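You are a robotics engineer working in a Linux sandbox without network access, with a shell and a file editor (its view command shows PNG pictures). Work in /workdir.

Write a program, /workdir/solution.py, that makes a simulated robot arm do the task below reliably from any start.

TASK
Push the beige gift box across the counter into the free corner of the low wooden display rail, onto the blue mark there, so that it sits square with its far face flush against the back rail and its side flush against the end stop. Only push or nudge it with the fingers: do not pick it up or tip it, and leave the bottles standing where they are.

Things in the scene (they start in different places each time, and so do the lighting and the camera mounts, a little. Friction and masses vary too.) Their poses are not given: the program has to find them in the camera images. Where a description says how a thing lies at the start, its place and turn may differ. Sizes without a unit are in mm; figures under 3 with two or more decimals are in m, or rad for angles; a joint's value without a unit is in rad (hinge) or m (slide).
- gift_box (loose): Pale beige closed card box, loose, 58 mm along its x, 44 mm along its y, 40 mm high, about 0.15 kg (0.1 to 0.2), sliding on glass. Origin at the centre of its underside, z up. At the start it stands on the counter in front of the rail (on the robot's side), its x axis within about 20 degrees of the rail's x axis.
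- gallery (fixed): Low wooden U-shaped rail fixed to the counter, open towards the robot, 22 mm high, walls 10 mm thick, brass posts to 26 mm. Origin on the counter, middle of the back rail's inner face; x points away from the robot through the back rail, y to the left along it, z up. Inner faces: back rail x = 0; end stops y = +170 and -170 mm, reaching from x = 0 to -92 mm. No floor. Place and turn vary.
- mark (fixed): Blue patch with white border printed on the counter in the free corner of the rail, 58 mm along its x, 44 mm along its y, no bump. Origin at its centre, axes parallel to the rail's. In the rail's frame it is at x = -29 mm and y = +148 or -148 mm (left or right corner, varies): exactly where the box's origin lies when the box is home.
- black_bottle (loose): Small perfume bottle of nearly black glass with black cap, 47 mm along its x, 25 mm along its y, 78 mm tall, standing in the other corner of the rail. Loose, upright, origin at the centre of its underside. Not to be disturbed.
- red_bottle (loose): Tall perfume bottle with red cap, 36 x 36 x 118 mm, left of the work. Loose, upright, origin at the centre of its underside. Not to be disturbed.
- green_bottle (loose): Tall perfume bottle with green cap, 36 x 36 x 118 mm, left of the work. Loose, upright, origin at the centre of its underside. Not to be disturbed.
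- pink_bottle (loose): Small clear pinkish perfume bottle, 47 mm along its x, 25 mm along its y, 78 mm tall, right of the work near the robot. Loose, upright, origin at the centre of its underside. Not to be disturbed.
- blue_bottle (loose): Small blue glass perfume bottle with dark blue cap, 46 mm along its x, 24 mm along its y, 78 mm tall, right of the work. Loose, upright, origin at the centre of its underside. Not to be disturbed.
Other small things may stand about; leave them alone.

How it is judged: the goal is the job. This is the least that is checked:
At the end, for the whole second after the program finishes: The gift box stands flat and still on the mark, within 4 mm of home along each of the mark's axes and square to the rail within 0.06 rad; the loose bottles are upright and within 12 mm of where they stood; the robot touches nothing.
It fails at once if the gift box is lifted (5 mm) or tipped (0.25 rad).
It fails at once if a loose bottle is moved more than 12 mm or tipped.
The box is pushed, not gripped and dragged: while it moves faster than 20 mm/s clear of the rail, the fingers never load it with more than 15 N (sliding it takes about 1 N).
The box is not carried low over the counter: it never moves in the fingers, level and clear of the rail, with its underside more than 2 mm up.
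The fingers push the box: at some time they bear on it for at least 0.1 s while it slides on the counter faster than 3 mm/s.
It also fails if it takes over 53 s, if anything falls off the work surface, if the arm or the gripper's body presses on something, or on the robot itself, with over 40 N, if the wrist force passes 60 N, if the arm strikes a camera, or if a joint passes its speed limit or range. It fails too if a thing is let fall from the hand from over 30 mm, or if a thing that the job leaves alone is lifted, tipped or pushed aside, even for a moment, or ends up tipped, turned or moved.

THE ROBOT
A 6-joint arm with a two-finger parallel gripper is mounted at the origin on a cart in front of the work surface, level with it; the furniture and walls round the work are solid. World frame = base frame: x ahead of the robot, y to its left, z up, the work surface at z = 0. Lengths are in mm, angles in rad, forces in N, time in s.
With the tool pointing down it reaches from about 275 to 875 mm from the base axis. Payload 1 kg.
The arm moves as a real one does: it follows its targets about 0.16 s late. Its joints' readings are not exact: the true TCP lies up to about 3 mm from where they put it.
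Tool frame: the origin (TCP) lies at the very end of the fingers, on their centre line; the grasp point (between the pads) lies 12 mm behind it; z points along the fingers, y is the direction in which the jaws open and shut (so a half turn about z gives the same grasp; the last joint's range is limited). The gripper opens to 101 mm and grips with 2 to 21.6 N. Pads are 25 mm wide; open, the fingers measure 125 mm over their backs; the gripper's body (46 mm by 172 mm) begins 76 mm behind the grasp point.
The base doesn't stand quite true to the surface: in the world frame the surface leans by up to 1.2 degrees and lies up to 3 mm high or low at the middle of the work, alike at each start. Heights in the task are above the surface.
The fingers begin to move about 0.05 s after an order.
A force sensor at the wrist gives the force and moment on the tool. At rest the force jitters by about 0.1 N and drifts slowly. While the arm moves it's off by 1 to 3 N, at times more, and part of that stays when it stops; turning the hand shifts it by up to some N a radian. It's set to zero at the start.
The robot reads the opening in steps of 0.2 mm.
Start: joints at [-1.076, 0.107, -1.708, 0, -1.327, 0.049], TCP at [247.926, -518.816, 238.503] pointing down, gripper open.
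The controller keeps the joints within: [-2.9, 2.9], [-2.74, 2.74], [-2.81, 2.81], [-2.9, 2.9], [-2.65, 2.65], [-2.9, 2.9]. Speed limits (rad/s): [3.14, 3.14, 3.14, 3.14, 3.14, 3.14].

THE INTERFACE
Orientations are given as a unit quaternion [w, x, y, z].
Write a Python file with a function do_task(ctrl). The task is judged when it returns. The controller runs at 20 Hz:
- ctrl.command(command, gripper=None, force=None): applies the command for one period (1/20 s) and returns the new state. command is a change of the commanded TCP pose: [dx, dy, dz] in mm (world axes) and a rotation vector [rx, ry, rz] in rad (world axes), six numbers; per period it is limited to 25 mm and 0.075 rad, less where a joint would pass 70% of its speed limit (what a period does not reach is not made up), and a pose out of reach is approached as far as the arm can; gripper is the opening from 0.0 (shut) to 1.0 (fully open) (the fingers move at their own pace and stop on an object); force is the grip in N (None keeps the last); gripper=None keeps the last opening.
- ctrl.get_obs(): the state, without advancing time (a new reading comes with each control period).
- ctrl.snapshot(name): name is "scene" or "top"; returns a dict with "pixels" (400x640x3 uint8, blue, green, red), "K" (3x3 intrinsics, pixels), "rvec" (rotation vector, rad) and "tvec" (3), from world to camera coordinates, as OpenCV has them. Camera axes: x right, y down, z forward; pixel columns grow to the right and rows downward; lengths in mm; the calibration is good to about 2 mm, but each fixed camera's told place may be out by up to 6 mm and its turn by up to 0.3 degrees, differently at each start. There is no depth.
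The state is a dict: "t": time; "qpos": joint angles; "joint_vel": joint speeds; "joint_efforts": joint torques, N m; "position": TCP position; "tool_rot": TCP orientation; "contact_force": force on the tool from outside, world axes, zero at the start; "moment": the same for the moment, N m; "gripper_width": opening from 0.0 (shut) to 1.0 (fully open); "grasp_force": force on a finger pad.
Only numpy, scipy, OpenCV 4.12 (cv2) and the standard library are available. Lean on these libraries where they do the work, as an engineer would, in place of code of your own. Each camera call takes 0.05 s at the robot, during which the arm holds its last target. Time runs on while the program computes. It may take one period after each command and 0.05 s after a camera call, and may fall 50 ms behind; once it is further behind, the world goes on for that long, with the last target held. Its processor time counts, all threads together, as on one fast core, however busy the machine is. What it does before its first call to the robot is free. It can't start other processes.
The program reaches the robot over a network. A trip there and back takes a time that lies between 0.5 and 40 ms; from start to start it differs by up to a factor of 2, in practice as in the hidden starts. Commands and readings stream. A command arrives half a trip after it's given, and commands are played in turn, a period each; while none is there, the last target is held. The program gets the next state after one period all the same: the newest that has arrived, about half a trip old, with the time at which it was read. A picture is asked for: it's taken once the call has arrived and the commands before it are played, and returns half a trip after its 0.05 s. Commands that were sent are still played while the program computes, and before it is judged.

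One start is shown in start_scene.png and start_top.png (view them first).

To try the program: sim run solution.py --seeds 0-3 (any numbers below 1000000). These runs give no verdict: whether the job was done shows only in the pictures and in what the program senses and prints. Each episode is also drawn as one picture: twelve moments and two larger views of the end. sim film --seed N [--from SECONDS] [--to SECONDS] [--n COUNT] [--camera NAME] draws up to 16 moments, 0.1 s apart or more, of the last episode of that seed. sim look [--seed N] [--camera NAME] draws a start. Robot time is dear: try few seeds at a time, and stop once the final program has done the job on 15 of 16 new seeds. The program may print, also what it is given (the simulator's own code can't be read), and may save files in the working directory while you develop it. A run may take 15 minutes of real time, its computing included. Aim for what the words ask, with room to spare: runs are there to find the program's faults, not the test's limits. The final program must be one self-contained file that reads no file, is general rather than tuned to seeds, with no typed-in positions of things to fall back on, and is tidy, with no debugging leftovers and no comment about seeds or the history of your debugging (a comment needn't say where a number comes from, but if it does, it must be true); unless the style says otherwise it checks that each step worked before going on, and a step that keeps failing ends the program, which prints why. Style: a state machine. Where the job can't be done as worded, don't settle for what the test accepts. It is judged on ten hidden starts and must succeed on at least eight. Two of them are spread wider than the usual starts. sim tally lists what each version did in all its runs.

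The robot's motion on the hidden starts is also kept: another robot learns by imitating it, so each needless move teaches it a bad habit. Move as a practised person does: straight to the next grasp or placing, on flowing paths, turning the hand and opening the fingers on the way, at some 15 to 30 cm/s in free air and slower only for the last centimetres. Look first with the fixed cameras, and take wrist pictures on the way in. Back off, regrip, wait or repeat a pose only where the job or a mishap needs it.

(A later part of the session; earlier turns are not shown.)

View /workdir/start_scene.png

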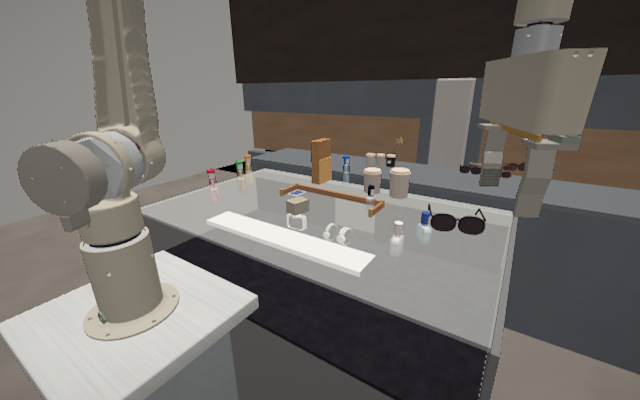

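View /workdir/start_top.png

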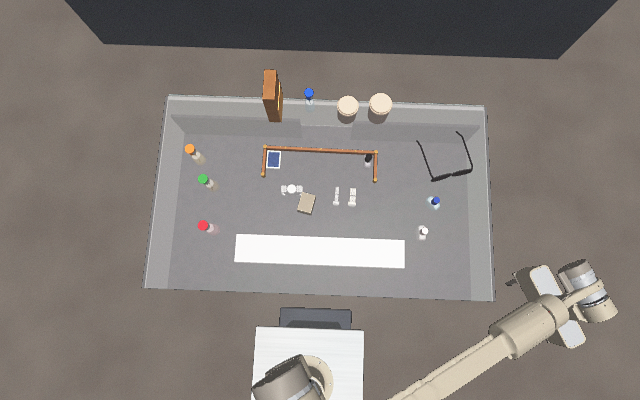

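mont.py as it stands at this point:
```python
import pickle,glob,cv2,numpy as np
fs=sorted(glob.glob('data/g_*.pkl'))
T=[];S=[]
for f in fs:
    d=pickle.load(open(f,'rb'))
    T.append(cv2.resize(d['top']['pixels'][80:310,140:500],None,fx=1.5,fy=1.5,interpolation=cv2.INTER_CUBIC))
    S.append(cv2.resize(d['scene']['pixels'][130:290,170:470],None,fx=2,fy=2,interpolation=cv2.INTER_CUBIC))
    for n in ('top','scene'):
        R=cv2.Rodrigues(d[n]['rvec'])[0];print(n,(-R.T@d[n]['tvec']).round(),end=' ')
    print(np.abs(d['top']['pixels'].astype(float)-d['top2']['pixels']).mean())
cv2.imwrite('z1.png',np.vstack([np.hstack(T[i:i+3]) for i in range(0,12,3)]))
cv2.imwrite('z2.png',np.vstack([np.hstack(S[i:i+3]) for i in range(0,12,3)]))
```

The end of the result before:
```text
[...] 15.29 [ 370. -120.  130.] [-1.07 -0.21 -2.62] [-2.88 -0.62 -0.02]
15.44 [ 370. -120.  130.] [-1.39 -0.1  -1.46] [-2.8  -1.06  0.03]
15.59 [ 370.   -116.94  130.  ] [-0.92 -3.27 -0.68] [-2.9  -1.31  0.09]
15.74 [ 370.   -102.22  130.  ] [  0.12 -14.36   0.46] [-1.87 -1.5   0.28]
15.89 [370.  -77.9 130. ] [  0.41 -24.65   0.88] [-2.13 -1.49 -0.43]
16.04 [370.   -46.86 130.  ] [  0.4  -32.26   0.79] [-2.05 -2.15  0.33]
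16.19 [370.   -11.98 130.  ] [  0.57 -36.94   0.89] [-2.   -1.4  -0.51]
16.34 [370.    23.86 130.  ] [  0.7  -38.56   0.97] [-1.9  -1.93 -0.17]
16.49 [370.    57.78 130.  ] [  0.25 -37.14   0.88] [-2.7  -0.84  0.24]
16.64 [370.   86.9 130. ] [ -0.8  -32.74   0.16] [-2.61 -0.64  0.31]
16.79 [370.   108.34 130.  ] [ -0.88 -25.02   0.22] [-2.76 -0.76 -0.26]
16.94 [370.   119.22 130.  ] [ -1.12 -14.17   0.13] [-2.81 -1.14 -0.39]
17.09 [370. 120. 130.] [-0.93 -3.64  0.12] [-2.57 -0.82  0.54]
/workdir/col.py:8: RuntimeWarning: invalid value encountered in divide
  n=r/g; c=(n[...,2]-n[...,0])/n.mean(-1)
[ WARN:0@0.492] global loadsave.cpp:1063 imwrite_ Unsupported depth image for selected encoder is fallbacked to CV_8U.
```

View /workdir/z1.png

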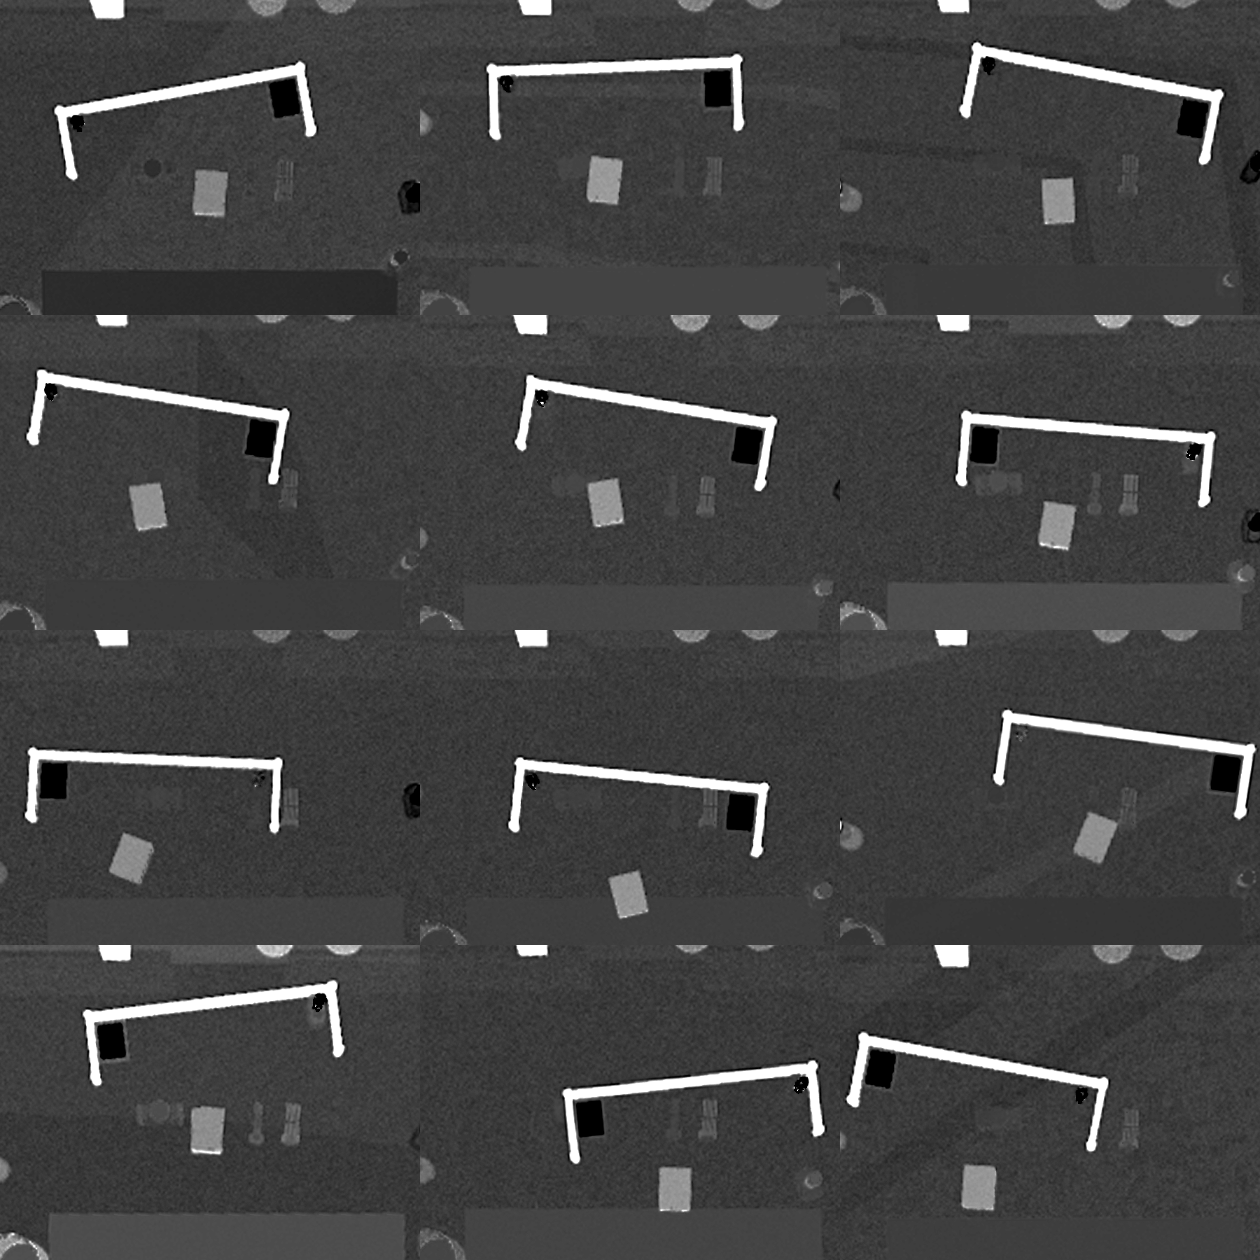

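```bash
cd /workdir; cat > solution.py <<'E'
"""Push the gift box into the free corner of the display rail.

The top camera finds the rail, the mark and the box. The box is then pushed home in two
strokes, each ended by touch: forward against the back rail, with both fingertips on its
near face, and along the back rail against the end stop, with the back of one finger.
A last picture confirms the result.

Lengths are in mm, angles in rad, forces in N.
"""
from dataclasses import dataclass
from enum import Enum, auto

import cv2
import numpy as np
from scipy.integrate import cumulative_trapezoid
from scipy.interpolate import BSpline
from scipy.ndimage import map_coordinates
from scipy.optimize import minimize
from scipy.spatial.transform import Rotation

cv2.setNumThreads(1)

# The things.
BOX_LENGTH, BOX_WIDTH, BOX_HEIGHT = 58.0, 44.0, 40.0
RAIL_HALF_SPAN, RAIL_DEPTH, RAIL_WALL, RAIL_HEIGHT = 170.0, 92.0, 10.0, 22.0
HOME_X, HOME_Y = -BOX_LENGTH / 2, RAIL_HALF_SPAN - BOX_WIDTH / 2

# The robot.
PERIOD = 0.05
FULL_OPENING = 101.0
FINGER_HALF_WIDTH, FINGER_THICKNESS = 12.5, 8.2
COUNTER_PLANE = (-0.0145, -0.0117, 7.0)  # z = a x + b y + c: the base's lean, measured by touch

# Vision. Warmth is (red - blue) / brightness, with the counter as neutral grey.
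WOOD_WARMTH = 0.4
BOX_WARMTH = (0.11, 0.32)
MARK_WARMTH = -0.3
SEARCH_X, SEARCH_Y = (300.0, 870.0), (-420.0, 420.0)

# Pushing.
TIP_HEIGHT = 12.0       # below the top of the rail, so that pressing cannot tip the box
TIP_LEAD = 0.05         # the hand leans so that the fingertips touch first
PUSH_OPENING = 16.0     # two fingertips apart steer the box
SLANT = 0.12            # the first stroke bears towards the mark by this angle
HUG = 2.0               # the second stroke closes on the back rail by twice this much
STAND_OFF = 20.0        # gap to the box before a stroke
SLOW_ZONE = 11.0        # creep from this far before a wall is expected
WALL_TOLERANCE = 18.0   # a wall must be met this close to where it was seen
CLEAR_HEIGHT = 90.0
TOUCH_FORCE, FIRM_FORCE, BUMP_FORCE = 3.0, 7.0, 12.0

# Speeds in mm/s.
TRAVEL, ROUND, STROKE, MEET, CREEP = 290.0, 170.0, 130.0, 60.0, 15.0
ACCELERATION = 600.0
TURN_RADIUS = 230.0     # a turn of 1 rad is paced like a move of this length

HOME_TOLERANCE, SQUARE_TOLERANCE = 3.0, 0.05
MAX_BOX_TURN = 0.7
MAX_ATTEMPTS = 3


class StepFailed(Exception):
    """A step did not have its intended result."""


@dataclass
class Frame:
    """A pose on the counter."""
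    x: float
    y: float
    yaw: float

    @property
    def axes(self):
        c, s = np.cos(self.yaw), np.sin(self.yaw)
        return np.array([[c, s], [-s, c]])

    def to_world(self, points):
        return np.asarray(points) @ self.axes + (self.x, self.y)

    def to_local(self, points):
        return (np.asarray(points) - (self.x, self.y)) @ self.axes.T


def counter_z(xy):
    return np.asarray(xy) @ COUNTER_PLANE[:2] + COUNTER_PLANE[2]


def grid(x_range, y_range, step):
    return np.stack(np.meshgrid(np.arange(*x_range, step), np.arange(*y_range, step),
                                indexing="ij"), axis=-1)


# ---------------------------------------------------------------- vision

class View:
    """A white-balanced picture that is read at places on or above the counter."""

    def __init__(self, shot):
        self.projection = shot["K"] @ np.c_[cv2.Rodrigues(shot["rvec"])[0], shot["tvec"]]
        self.image = shot["pixels"].astype(np.float32)
        self.image /= np.median(self.colour(grid(SEARCH_X, SEARCH_Y, 10.0), 0.0), axis=(0, 1))

    def colour(self, xy, height):
        xyz = np.concatenate([xy, counter_z(xy)[..., None] + height], axis=-1)
        uvw = xyz @ self.projection[:, :3].T + self.projection[:, 3]
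        at = [uvw[..., 1] / uvw[..., 2], uvw[..., 0] / uvw[..., 2]]
        return np.stack([map_coordinates(self.image[..., c], at, order=1, mode="nearest")
                         for c in range(3)], axis=-1)

    def warmth(self, xy, height):
        bgr = self.colour(xy, height)
        return (bgr[..., 2] - bgr[..., 0]) / np.maximum(bgr.mean(axis=-1), 0.2)


def refine(frame, score, size):
    """The pose near `frame` with the best score, for a thing reaching `size` from its origin."""
    def moved(d):
        return Frame(frame.x + d[0], frame.y + d[1], frame.yaw + d[2] / size)

    simplex = np.vstack([np.zeros(3), 2.0 * np.eye(3)])
    best = minimize(lambda d: -score(moved(d)), np.zeros(3), method="Nelder-Mead",
                    options={"initial_simplex": simplex, "xatol": 0.1, "fatol": 1.0})
    return moved(best.x)


def find_rail(view):
    """The rail's frame, from a U-shaped template matched to the wood colour."""
    step, half = 3.0, 72
    x, y = RAIL_WALL / 2, RAIL_HALF_SPAN + RAIL_WALL / 2
    corners = np.array([(-RAIL_DEPTH, y), (x, y), (x, -y), (-RAIL_DEPTH, -y)])
    spine = np.vstack([np.linspace(a, b, int(np.linalg.norm(b - a) / 6))
                       for a, b in zip(corners, corners[1:])])

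    places = grid(SEARCH_X, SEARCH_Y, step)
    wood = (view.warmth(places, RAIL_HEIGHT / 2) > WOOD_WARMTH).astype(np.float32)
    wood = cv2.copyMakeBorder(cv2.blur(wood, (3, 3)), *[half] * 4, cv2.BORDER_CONSTANT)
    matches = []
    for yaw in np.arange(-0.6, 0.61, 0.04):
        template = np.zeros((2 * half + 1,) * 2, np.float32)
        cells = np.round(Frame(0, 0, yaw).to_world(spine) / step).astype(int) + half
        template[tuple(cells.T)] = 1
        _, peak, _, (col, row) = cv2.minMaxLoc(cv2.matchTemplate(wood, template, cv2.TM_CCORR))
        matches.append((peak, Frame(*places[row, col], yaw)))

    band = np.vstack([spine + d for d in ((-4, -4), (0, 0), (4, 4))])
    rail = refine(max(matches, key=lambda m: m[0])[1],
                  lambda f: view.warmth(f.to_world(band), RAIL_HEIGHT / 2).mean(), RAIL_HALF_SPAN)
    if np.mean(view.warmth(rail.to_world(spine), RAIL_HEIGHT / 2) > WOOD_WARMTH) < 0.7:
        raise StepFailed("the rail was not found")
    return rail


def find_mark(view, rail):
    """The side of the mark (+1 left, -1 right), and the rail's frame centred on the mark."""
    patch = grid((-32.0, 32.1), (-25.0, 25.1), 1.0)
    for side in (1, -1):
        home = (HOME_X, side * HOME_Y)
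        places = rail.to_world(patch + home)
        blue = view.warmth(places, 0.0) < MARK_WARMTH
        if blue.sum() > 0.5 * BOX_LENGTH * BOX_WIDTH:
            return side, Frame(*rail.to_world(patch[blue].mean(axis=0)), rail.yaw)
    raise StepFailed("the blue mark was not found in either corner")


def find_box(view, rail):
    """The box's pose in the rail's frame, from its beige patch and the edges of its top."""
    step = 1.5
    places = grid((-330.0, 10.0), (-240.0, 240.0), step)
    warmth = view.warmth(rail.to_world(places), BOX_HEIGHT)
    beige = ((warmth > BOX_WARMTH[0]) & (warmth < BOX_WARMTH[1])).astype(np.uint8)
    beige = cv2.morphologyEx(beige, cv2.MORPH_OPEN,
                             cv2.getStructuringElement(cv2.MORPH_ELLIPSE, (9, 9)))
    candidates = []
    for contour in cv2.findContours(beige, cv2.RETR_EXTERNAL, cv2.CHAIN_APPROX_SIMPLE)[0]:
        corners = cv2.boxPoints(cv2.minAreaRect(contour))[:, ::-1] * step + places[0, 0]
        short, long = sorted(np.diff(corners[:3], axis=0), key=np.linalg.norm)
        misfit = (abs(np.linalg.norm(long) - BOX_LENGTH) + abs(np.linalg.norm(short) - BOX_WIDTH)
                  + abs(np.sqrt(cv2.contourArea(contour)) * step - np.sqrt(BOX_LENGTH * BOX_WIDTH)))
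        yaw = (np.arctan2(long[1], long[0]) + np.pi / 2) % np.pi - np.pi / 2
        candidates.append((misfit, Frame(*corners.mean(axis=0), yaw)))
    misfit, rough = min(candidates, key=lambda c: c[0], default=(np.inf, None))
    if misfit > 22.0:
        raise StepFailed("the gift box was not found")

    normals = np.repeat([(1, 0), (0, 1), (-1, 0), (0, -1)], 16, axis=0)
    along = np.tile(np.linspace(-0.85, 0.85, 16), 4)[:, None] * normals[:, ::-1]
    outline = (normals + along) * (BOX_LENGTH / 2, BOX_WIDTH / 2)
    across = np.stack([outline - 2.0 * normals, outline + 2.0 * normals])

    def contrast(box):
        inside, outside = view.colour(rail.to_world(box.to_world(across)), BOX_HEIGHT)
        return np.linalg.norm((inside - outside).reshape(4, -1, 3).mean(axis=1), axis=1).prod()

    return refine(rough, contrast, BOX_LENGTH / 2)


# ---------------------------------------------------------------- motion

class Hand:
    """Streams smooth paths to the arm.

    A hand pose is [x, y, height above the counter, yaw, forward lead, leftward lead, opening];
    the leads tilt the fingertips ahead of the wrist.
    """

    def __init__(self, ctrl):
        self.ctrl = ctrl
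        self.obs = ctrl.get_obs()
        position = self.obs["position"]
        self.rotation = Rotation.from_quat(self.obs["tool_rot"], scalar_first=True)
        self.position = position.copy()
        tool_x = self.rotation.apply((1, 0, 0))
        self.pose = np.array([*position[:2], position[2] - counter_z(position[:2]),
                              np.arctan2(tool_x[1], tool_x[0]), 0.0, 0.0,
                              self.obs["gripper_width"] * FULL_OPENING])
        self.speed = 0.0

    def step(self, pose):
        """Command one period's move to the pose."""
        x, y, height, yaw, forward, leftward, opening = pose
        position = np.array([x, y, counter_z((x, y)) + height])
        rotation = Rotation.from_euler("ZYX", (yaw, -forward, np.pi + leftward))
        change = np.r_[position - self.position, (rotation * self.rotation.inv()).as_rotvec()]
        self.obs = self.ctrl.command(change, gripper=float(np.clip(opening / FULL_OPENING, 0, 1)))
        self.pose, self.position, self.rotation = np.array(pose), position, rotation

    def follow(self, keys, end_speed, guarded=True):
        """Flow along a spline guided by (pose, speed limit) keys; return the forces felt."""
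        forces = []
        for pose in self._pace(keys, end_speed):
            self.step(pose)
            forces.append(self.obs["contact_force"])
            if guarded and np.linalg.norm(forces[-1] - np.median(forces, axis=0)) > BUMP_FORCE:
                self.speed = 0.0
                raise StepFailed("the hand met something on its way")
        self.speed = end_speed
        return np.array(forces)

    def creep(self, direction, reach, free_force):
        """Creep along a direction until the hand is stopped; return where it stands then."""
        advance = np.zeros_like(self.pose)
        advance[:2] = direction * CREEP * PERIOD
        self.speed = 0.0
        for _ in range(int(reach / (CREEP * PERIOD))):
            before = self.obs
            self.step(self.pose + advance)
            push = (free_force - self.obs["contact_force"])[:2] @ direction
            gained = (self.obs["position"] - before["position"])[:2] @ direction
            stalled = gained < 0.5 * CREEP * (self.obs["t"] - before["t"])
            if push > (TOUCH_FORCE if stalled else FIRM_FORCE):
                return self.obs["position"][:2]
        raise StepFailed("the stroke met no wall")

    def _pace(self, keys, end_speed):
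        """One pose per period along the spline, within the speed and acceleration limits."""
        control = np.array([[*self.pose, keys[0][1]]] + [[*pose, limit] for pose, limit in keys])
        knots = np.r_[0, 0, np.linspace(0, 1, len(control) - 1), 1, 1]
        spline = BSpline(knots, control, 2)
        u = np.linspace(0, 1, 240)
        tangent, bend = spline(u, 1), spline(u, 2)
        rate = np.maximum(np.linalg.norm(tangent[:, :3], axis=1),
                          TURN_RADIUS * np.abs(tangent[:, 3])) + 1e-6
        s = cumulative_trapezoid(rate, u, initial=0)
        curvature = np.linalg.norm(np.cross(tangent[:, :3], bend[:, :3]), axis=1) / rate ** 3

        squared = np.minimum(spline(u)[:, -1] ** 2, ACCELERATION / (curvature + 1e-9))
        squared[[0, -1]] = self.speed ** 2, end_speed ** 2
        gain = 2 * ACCELERATION * s
        squared = np.minimum(np.minimum.accumulate(squared - gain) + gain,
                             np.minimum.accumulate((squared + gain)[::-1])[::-1] - gain)
        speed = np.sqrt(np.maximum(squared, 0))
        t = np.r_[0, np.cumsum(2 * np.diff(s) / (speed[1:] + speed[:-1]))]
        ticks = np.linspace(0, t[-1], int(np.ceil(t[-1] / PERIOD)) + 1)[1:]
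        return spline(np.interp(ticks, t, u))[:, :-1]


# ---------------------------------------------------------------- the job

class State(Enum):
    SURVEY = auto()
    LOCATE_BOX = auto()
    APPROACH = auto()
    PUSH_TO_BACK_RAIL = auto()
    GO_ROUND = auto()
    PUSH_TO_END_STOP = auto()
    WITHDRAW = auto()
    DONE = auto()
    FAILED = auto()


class Job:
    """The state machine. Each state's method checks its result and returns the next state."""

    BEHIND = BOX_LENGTH / 2 + FINGER_HALF_WIDTH  # box centre to TCP in the first stroke
    BESIDE = BOX_WIDTH / 2 + FINGER_THICKNESS    # box centre to TCP in the second stroke

    def __init__(self, ctrl):
        self.ctrl = ctrl
        self.hand = Hand(ctrl)
        self.view = None            # a picture not yet searched for the box
        self.rail = None            # the rail's frame as the camera has it
        self.side = None            # +1 if the mark is in the left corner, -1 if in the right
        self.box = None             # the box's pose in the rail's frame
        self.offset = np.zeros(2)   # where the arm feels the rail, less where the camera sees it
        self.retreat = np.zeros(2)  # the way out of contact, in the rail's frame
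        self.pushes = 0
        self.failures = 0

    def run(self):
        steps = {State.SURVEY: self.survey,
                 State.LOCATE_BOX: self.locate_box,
                 State.APPROACH: self.approach,
                 State.PUSH_TO_BACK_RAIL: self.push_to_back_rail,
                 State.GO_ROUND: self.go_round,
                 State.PUSH_TO_END_STOP: self.push_to_end_stop,
                 State.WITHDRAW: self.withdraw}
        state = State.SURVEY
        while state in steps:
            try:
                state = steps[state]()
            except StepFailed as reason:
                print(f"{state.name} failed: {reason}")
                state = self.recover(state)
        print("The box is home." if state is State.DONE else "Giving up: the box is not confirmed home.")

    def recover(self, state):
        """After a failed look, look again; after a failed move, get clear first."""
        self.failures += 1
        if state not in (State.SURVEY, State.LOCATE_BOX):
            return State.WITHDRAW
        return state if self.failures < MAX_ATTEMPTS else State.FAILED

    def pose(self, xy, height=TIP_HEIGHT, yaw=0.0, forward=0.0, leftward=0.0, opening=0.0):
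        """A hand pose given in the rail's frame."""
        return np.array([*self.rail.to_world(xy + self.offset), height,
                         self.rail.yaw + yaw, forward, leftward, opening])

    def behind(self, box, gap=0.0, height=TIP_HEIGHT):
        """The hand pose that faces the near face of a box."""
        return self.pose(box.to_world((-self.BEHIND - gap, 0.0)), height, box.yaw,
                         forward=TIP_LEAD, opening=PUSH_OPENING)

    def beside(self, x, box_y, gap=0.0):
        """The hand pose that faces the inner side of a box standing at the back rail."""
        return self.pose((x, box_y - self.side * (self.BESIDE + gap)), leftward=self.side * TIP_LEAD)

    def feel_wall(self, axis, sign, expected, forces):
        """Creep along a rail axis until the box is stopped, and note where the wall really is."""
        touch = self.hand.creep(sign * self.rail.axes[axis], SLOW_ZONE + WALL_TOLERANCE + 4.0,
                                np.median(forces, axis=0))
        error = self.rail.to_local(touch)[axis] - expected
        if abs(error) > WALL_TOLERANCE:
            raise StepFailed(f"the box stopped {error:+.0f} mm from where the wall was seen")
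        self.offset[axis] = error

    def survey(self):
        self.view = View(self.ctrl.snapshot("top"))
        self.side, self.rail = find_mark(self.view, find_rail(self.view))
        return State.LOCATE_BOX

    def locate_box(self):
        view, self.view = self.view or View(self.ctrl.snapshot("top")), None
        box = self.box = find_box(view, self.rail)
        dx, dy = box.x - HOME_X, box.y - self.side * HOME_Y
        print(f"Box seen ({dx:+.1f}, {dy:+.1f}) mm from home, turned {box.yaw:+.3f} rad.")
        if max(abs(dx), abs(dy)) < HOME_TOLERANCE and abs(box.yaw) < SQUARE_TOLERANCE:
            return State.DONE
        if abs(box.yaw) > MAX_BOX_TURN:
            raise StepFailed("the box is turned too far to be pushed square")
        if self.pushes == MAX_ATTEMPTS:
            print(f"The box is still off the mark after {MAX_ATTEMPTS} attempts.")
            return State.FAILED
        self.pushes += 1
        return State.APPROACH

    def approach(self):
        """Swoop down behind the box, turning the hand and narrowing the fingers on the way."""
        self.retreat = np.zeros(2)
        self.hand.follow([(self.behind(self.box, STAND_OFF + 18.0, CLEAR_HEIGHT + 30.0), TRAVEL),
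                          (self.behind(self.box, STAND_OFF + 18.0), TRAVEL),
                          (self.behind(self.box, STAND_OFF - 6.0), MEET)], MEET)
        if abs(self.hand.obs["gripper_width"] * FULL_OPENING - PUSH_OPENING) > 5.0:
            raise StepFailed("the fingers did not reach their pushing width")
        return State.PUSH_TO_BACK_RAIL

    def push_to_back_rail(self):
        """Steer the box square on an arc that ends against the back rail."""
        self.retreat = np.array([-1.0, 0.0])
        start = self.box
        x = np.linspace(start.x, HOME_X - SLOW_ZONE, 12)
        keys = [(self.behind(start, 6.0), MEET)]
        if x[-1] - x[0] > STAND_OFF:
            yaw = start.yaw * np.interp(x, (x[1], x[-3]), (1.0, 0.0))
            slant = self.side * SLANT * (self.side * start.y < HOME_Y - BOX_WIDTH)
            y = start.y + cumulative_trapezoid(np.tan(yaw + slant), x, initial=0)
            limits = [MEET, MEET] + [STROKE] * (len(x) - 2)
            keys += [(self.behind(Frame(*at)), limit) for *at, limit in zip(x, y, yaw, limits)]
            self.box = Frame(HOME_X, y[-1], 0.0)
        else:
            self.box = Frame(HOME_X, start.y, 0.0)
            gap = max(SLOW_ZONE, HOME_X - start.x)
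            keys = [(self.behind(self.box, gap + 1.0), CREEP), (self.behind(self.box, gap), CREEP)]
        self.feel_wall(0, 1, HOME_X - self.BEHIND, self.hand.follow(keys, CREEP))
        return State.GO_ROUND

    def go_round(self):
        """Slip round the box's inner corner, shutting the fingers."""
        y, back = self.box.y, HOME_X - self.BEHIND - 13.0
        self.hand.follow([(self.pose((back, y)), ROUND),
                          (self.beside(back, y, STAND_OFF + 2.0), ROUND),
                          (self.beside(HOME_X - HUG, y, STAND_OFF + 2.0), ROUND),
                          (self.beside(HOME_X - HUG, y, STAND_OFF - 8.0), MEET)], MEET)
        if self.hand.obs["gripper_width"] * FULL_OPENING > 3.0:
            raise StepFailed("the fingers did not shut")
        return State.PUSH_TO_END_STOP

    def push_to_end_stop(self):
        """Slide the box along the back rail into the corner."""
        self.retreat = np.array([0.0, -self.side])
        y = np.linspace(self.box.y, self.side * (HOME_Y - SLOW_ZONE), 10)
        x = HOME_X + np.linspace(-HUG, HUG, len(y))
        limits = [MEET, MEET] + [STROKE] * (len(y) - 2)
        keys = [(self.beside(*at), limit) for *at, limit in zip(x, y, limits)]
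        self.feel_wall(1, self.side, self.side * (HOME_Y - self.BESIDE), self.hand.follow(keys, CREEP))
        return State.WITHDRAW

    def withdraw(self):
        """Ease off the box, then rise and swing aside so that the top camera sees it."""
        here = self.rail.to_local(self.hand.pose[:2]) - self.offset
        free = here + 22.0 * self.retreat
        aside = (free[0], self.box.y - self.side * 150.0)
        height = max(CLEAR_HEIGHT, self.hand.pose[2])
        keys = [(self.pose(free, height), TRAVEL), (self.pose(aside, height), TRAVEL)]
        if self.retreat.any():
            keys.insert(0, (self.pose(free, self.hand.pose[2]), ROUND))
        self.hand.follow(keys, 0.0, guarded=False)
        return State.LOCATE_BOX


def do_task(ctrl):
    Job(ctrl).run()
E
cat > vis.py <<'E'
import pickle,glob,time,cv2,numpy as np, solution as S
def draw(view,rail,box,side):
    g=S.grid((-240,30),(-200,200),.5)[::-1,::-1]
    im=np.clip(view.colour(rail.to_world(g),40)*130,0,255).astype('u1').copy()
    px=lambda p:np.round(np.c_[(199.5-p[:,1])*2,(29.5-p[:,0])*2]).astype('i4')
    c=np.array([(1,1),(1,-1),(-1,-1),(-1,1)])*(29,22)
    cv2.polylines(im,[px(box.to_world(c))],True,(0,0,255),1)
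    return im
if __name__=='__main__':
  ims=[]
  for f in sorted(glob.glob('data/g_*.pkl')):
    d=pickle.load(open(f,'rb'))
    for n in('top','top2'):
        t=time.process_time(); v=S.View(d[n]); r0=S.find_rail(v); side,r=S.find_mark(v,r0); b=S.find_box(v,r)
        print('%.3fs'%(time.process_time()-t),side,np.round([r.x,r.y,np.degrees(r.yaw)],2),np.round([r.x-r0.x,r.y-r0.y],1),np.round([b.x,b.y,np.degrees(b.yaw)],1))
    ims.append(draw(v,r,b,side)[280:540,250:550])
  cv2.imwrite('z1.png',np.vstack([np.hstack(ims[i:i+4]) for i in range(0,12,4)]))
E
python3 vis.py
```

View /workdir/z1.png

```text
0.066s -1 [668.4   42.46  10.19] [-0.4  0. ] [-150.   -15.9  -14.3]
0.058s -1 [668.39  42.45  10.2 ] [-0.5  0. ] [-150.1  -15.8  -14.2]
0.056s -1 [703.54  22.06   2.  ] [-0.4 -0.7] [-160.3   20.1   -9.9]
0.058s -1 [703.6   22.06   1.92] [-0.2 -0.5] [-160.4   19.8   -9.7]
0.057s -1 [693.58 -67.16 -11.43] [-0.2 -0.3] [-188.6   19.    14.8]
0.059s -1 [693.3  -67.15 -11.36] [-0.5 -0.4] [-188.3   19.2   14.8]
0.067s -1 [681.92  67.77  -9.45] [-0.6 -0.8] [-156.3   -4.7   17.3]
0.061s -1 [681.93  67.76  -9.47] [-0.6 -0.9] [-156.4   -4.8   17.5]
0.062s -1 [672.45 -28.69  -9.89] [-0.2  0.2] [-150.2   38.5   19.9]
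0.057s -1 [672.71 -28.73  -9.96] [-0.1  0.3] [-150.7   38.3   19.8]
0.059s 1 [636.11 -54.01  -5.13] [-0.3 -0.2] [-140.8   32.6   -4.7]
0.063s 1 [636.15 -54.04  -5.13] [-0.3 -0.2] [-140.8   32.6   -4.8]
0.063s 1 [613.05  79.31  -2.5 ] [-0.6 -0.3] [-141.    26.6  -18.5]
0.061s 1 [613.12  79.33  -2.48] [-0.5 -0.2] [-141.    26.6  -18.6]
0.063s -1 [587.51 -16.15  -6.08] [-0.8 -0. ] [-166.8    2.    20.4]
0.064s -1 [587.58 -16.12  -6.09] [-0.8  0.1] [-169.3    1.2   20.5]
0.062s -1 [ 649.48 -111.82   -8.35] [-0.6 -0.3] [-152.3   26.3  -14.7]
0.060s -1 [ 649.38 -111.78   -8.32] [-0.8 -0.3] [-152.2   26.4  -14.7]
0.060s 1 [7.1656e+02 1.5000e-01 6.7400e+00] [-0.1  0.3] [-180.9   25.2  -11.8]
0.059s 1 [7.1663e+02 1.8000e-01 6.7400e+00] [-0.1  0.3] [-180.9   25.2  -11.8]
0.058s 1 [601.76 -85.38   6.29] [-1.   0.4] [-147.9   38.7   -7.6]
0.060s 1 [601.62 -85.47   6.2 ] [-1.1  0.4] [-147.9   38.6   -7.6]
0.060s 1 [631.34  96.64 -10.67] [-0.4 -0.7] [-175.7  -28.     7.1]
0.060s 1 [631.22  96.63 -10.76] [-0.5 -0.6] [-175.5  -28.3    7.3]
```

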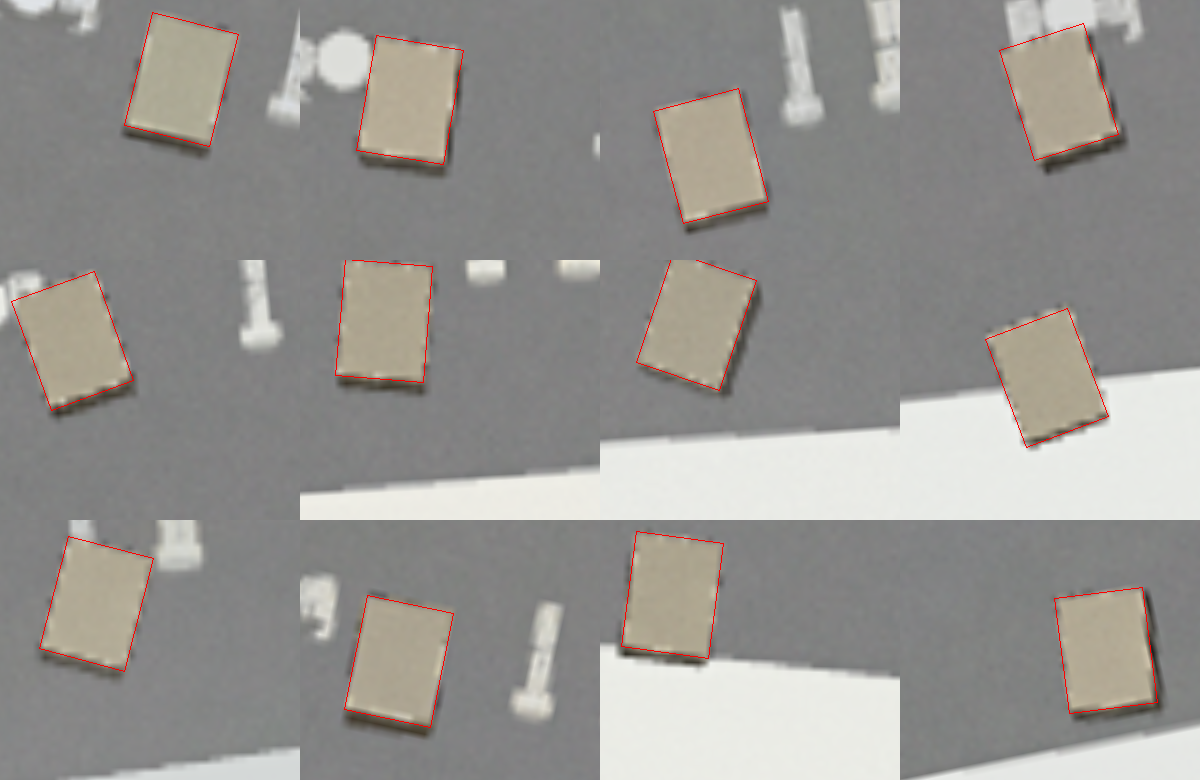

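```bash
cd /workdir; cat > mock.py <<'E'
import pickle,glob,numpy as np,cv2,solution as S
class Stop(Exception):pass
class C:
    def __init__(s,d): s.d=d;s.o=dict(d['obs']);s.p=s.o['position'].copy();s.h=[s.p.copy()]*3;s.L=[];s.n=0
    def get_obs(s):return s.o
    def snapshot(s,n):
        s.n+=1
        if s.n>1: raise Stop
        return s.d[n]
    def command(s,c,gripper=None):
        s.p=s.p+c[:3];s.h.append(s.p);p=s.h[-4].copy();j=s.job;l=j.rail.to_local(p[:2]);f=np.zeros(2)
        if j.retreat[0]<0 and abs(l[1]-j.box.y)<10 and l[0]>-70.5 and p[2]<30: f[0]=-4*(l[0]+70.5);l[0]=-70.5
        if j.side*l[1]>117.8 and p[2]<30: f[1]=-4*(l[1]-j.side*117.8);l[1]=j.side*117.8
        p[:2]=j.rail.to_world(l)
        s.o=dict(s.o,t=s.o['t']+.05,position=p,contact_force=np.r_[f@j.rail.axes,0],gripper_width=gripper)
        s.L.append([*j.rail.to_local(s.p[:2]),s.p[2],np.linalg.norm(c[:3])*20,np.linalg.norm(c[3:])]);return s.o
ims=[]
for f in sorted(glob.glob('data/g_*.pkl'))[3:7]:
    c=C(pickle.load(open(f,'rb')));j=c.job=S.Job(c)
    try:j.run()
    except Stop:pass
    L=np.array(c.L);print(len(L)/20,L[:,3].max(),L[:,4].max(),L[:,2].min())
    im=np.full((900,800,3),255,'u1')
    for i,(x,y,z,v,r) in enumerate(L):
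        cv2.circle(im,(int(400-2*y),int(20-2*x)),2,(0,0,255) if z<50 else (255,0,0),-1)
        cv2.circle(im,(i*3,int(890-v)),2,(0,0,0),-1);cv2.circle(im,(i*3,int(880-z)),1,(0,160,0),-1)
    ims.append(im)
cv2.imwrite('z1.png',np.hstack(ims[1:3]))
E
python3 mock.py
```

View /workdir/z1.png

```text
Box seen (-127.3, +143.3) mm from home, turned +0.302 rad.
10.8 288.5689429910861 0.028419014460651006 8.11184119743278
Box seen (-121.2, +186.5) mm from home, turned +0.347 rad.
11.15 290.5806923806092 0.03196448726775098 8.733153604501146
Box seen (-111.8, -115.4) mm from home, turned -0.081 rad.
9.95 291.2730622217035 0.024649898616396923 9.202557682887484
Box seen (-112.0, -121.4) mm from home, turned -0.323 rad.
10.6 289.55278290824833 0.027435513311499373 8.068803994283982
```

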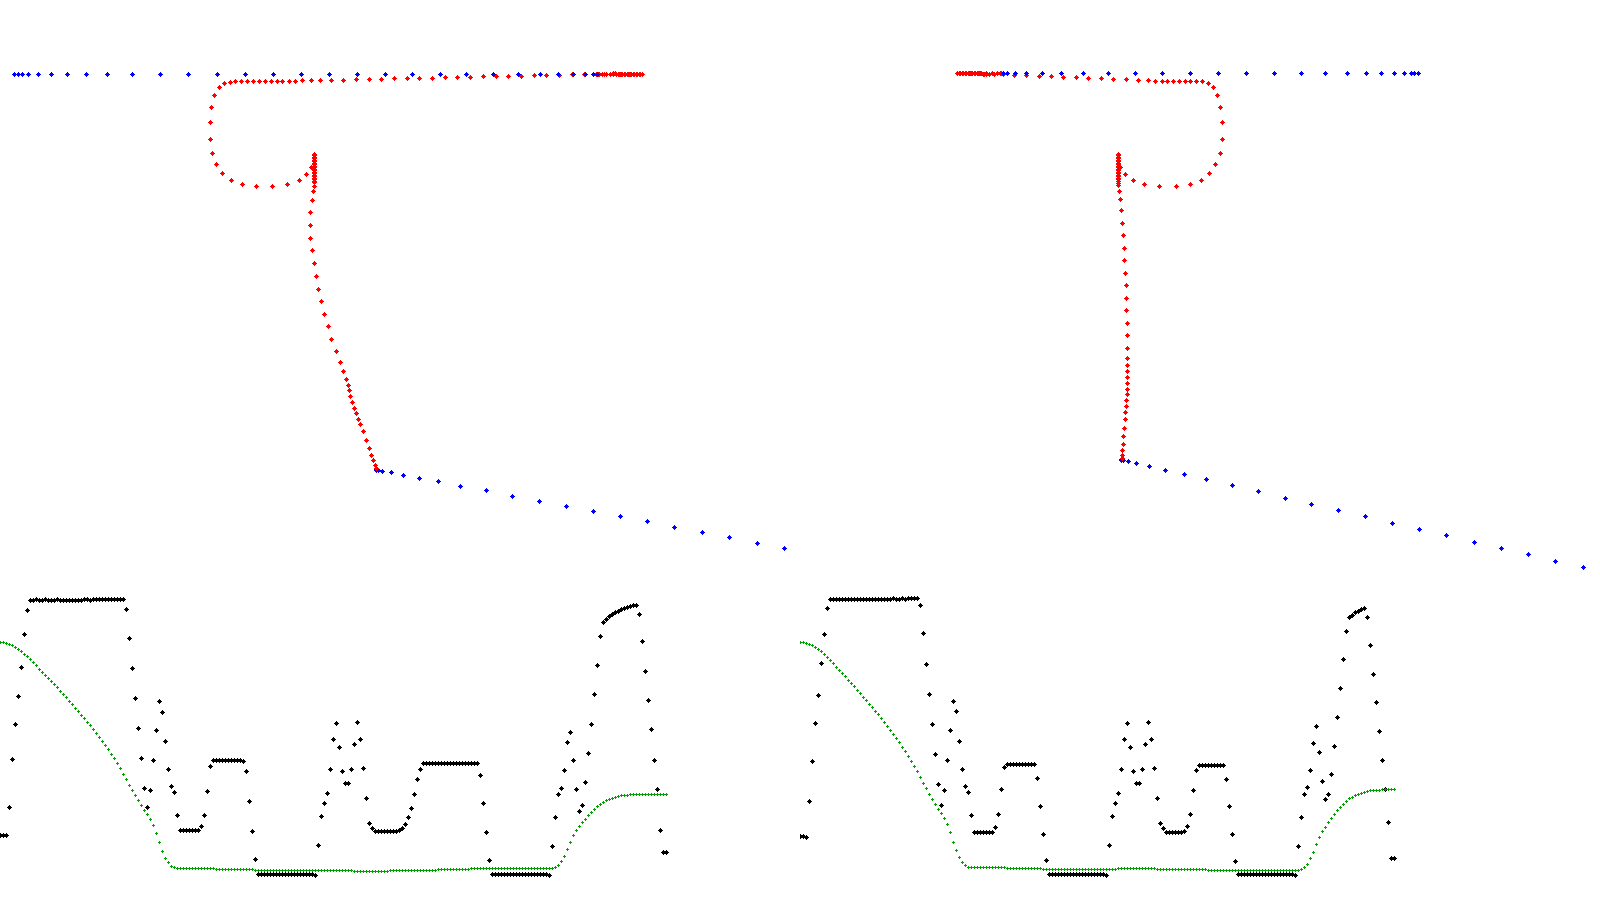

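```bash
cd /workdir; python3 - <<'E'
s=open('solution.py').read()
s=s.replace("import BSpline","import BSpline, CubicHermiteSpline")
s=s.replace('''        knots = np.r_[0, 0, np.linspace(0, 1, len(control) - 1), 1, 1]
        spline = BSpline(knots, control, 2)
''','''        degree = min(3, len(keys))
        knots = np.pad(np.linspace(0, 1, len(control) - degree + 1), degree, mode="edge")
        spline = BSpline(knots, control, degree)
''')
s=s.replace("spline(np.interp(ticks, t, u))","spline(np.interp(CubicHermiteSpline(t, s, speed)(ticks), s, u))")
s=s.replace('''        y, back = self.box.y, HOME_X - self.BEHIND - 13.0
        self.hand.follow([(self.pose((back, y)), ROUND),
                          (self.beside(back, y, STAND_OFF + 2.0), ROUND),
                          (self.beside(HOME_X - HUG, y, STAND_OFF + 2.0), ROUND),
                          (self.beside(HOME_X - HUG, y, STAND_OFF - 8.0), MEET)], MEET)
''','''        y, back, level = self.box.y, HOME_X - self.BEHIND - 18.0, HOME_X - HUG
        self.hand.follow([(self.pose((back + 4.0, y)), ROUND),
                          (self.beside(back, y, 0.0), ROUND),
                          (self.beside(back + 14.0, y, STAND_OFF + 5.0), ROUND),
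                          (self.beside(level, y, STAND_OFF + 5.0), ROUND),
                          (self.beside(level, y, STAND_OFF - 10.0), MEET)], MEET)
''')
open('solution.py','w').write(s)
E
cat >> mock.py <<'E'
y=j.box.y; Q=L[(L[:,2]<30)]; k=np.argmax((Q[:,0]>-69)); 
print(np.c_[Q[k:k+30,0]+70.5, j.side*(y-Q[k:k+30,1])-30.2].round(1).tolist())
E
python3 mock.py
cat > dev.py <<'E'
import sys,pickle,time,numpy as np
sys.path.insert(0,'/workdir')
E
cat > mk.sh <<'E'
# development wrapper: the solution plus logging
cp solution.py dev.py; cat >> dev.py <<'F'


def do_task(ctrl):
    import pickle, time
    log=[]; shots=[]
    class W:
        def get_obs(s): return ctrl.get_obs()
        def snapshot(s,n):
            r=ctrl.snapshot(n); shots.append(r); return r
        def command(s,c,gripper=None):
            o=ctrl.command(c,gripper=gripper); log.append((job.hand.position+c[:3],o,job.retreat.copy())); return o
    job=Job(W())
    EXTRA
    job.run()
    print('rail',job.rail,'side',job.side,'offset',job.offset.round(1))
    for i in range(6): ctrl.command(np.zeros(6))
    end=[ctrl.snapshot('top'),ctrl.snapshot('scene')]
    pickle.dump(dict(log=log,shots=shots,end=end,rail=(job.rail.x,job.rail.y,job.rail.yaw),side=job.side,offset=job.offset),open('/workdir/data/r_%d.pkl'%time.time_ns(),'wb'))
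F
sed -i "s/^    EXTRA/    ${1:-pass}/" dev.py
E
sh mk.sh
```

View /workdir/z1.png

```text
Box seen (-127.3, +143.3) mm from home, turned +0.302 rad.
10.2 287.92606050299463 0.02834462152947182 8.108170575853647
Box seen (-121.2, +186.5) mm from home, turned +0.347 rad.
10.6 290.88178180018065 0.031983112376473395 8.729029311591695
Box seen (-111.8, -115.4) mm from home, turned -0.081 rad.
9.4 285.8649945545819 0.02415628402016863 9.202557682887484
Box seen (-112.0, -121.4) mm from home, turned -0.323 rad.
10.05 288.18297754594903 0.02733146319021576 8.068803994283982
[[1.7, -30.2], [2.5, -30.2], [3.2, -30.2], [2.5, -30.2], [0.4, -30.1], [-3.1, -29.4], [-7.3, -27.5], [-10.7, -24.4], [-13.1, -20.2], [-14.6, -14.4], [-15.0, -7.1], [-14.0, 0.8], [-12.0, 7.2], [-9.1, 12.1], [-5.1, 16.1], [0.4, 19.3], [7.6, 21.7], [15.7, 23.0], [23.5, 23.1], [29.8, 21.9], [34.4, 19.8], [37.4, 17.0], [39.1, 13.5], [39.5, 10.0], [39.5, 7.1], [39.5, 4.2], [39.6, 1.3], [39.6, -1.7], [39.7, -4.7], [39.8, -7.7]]
```

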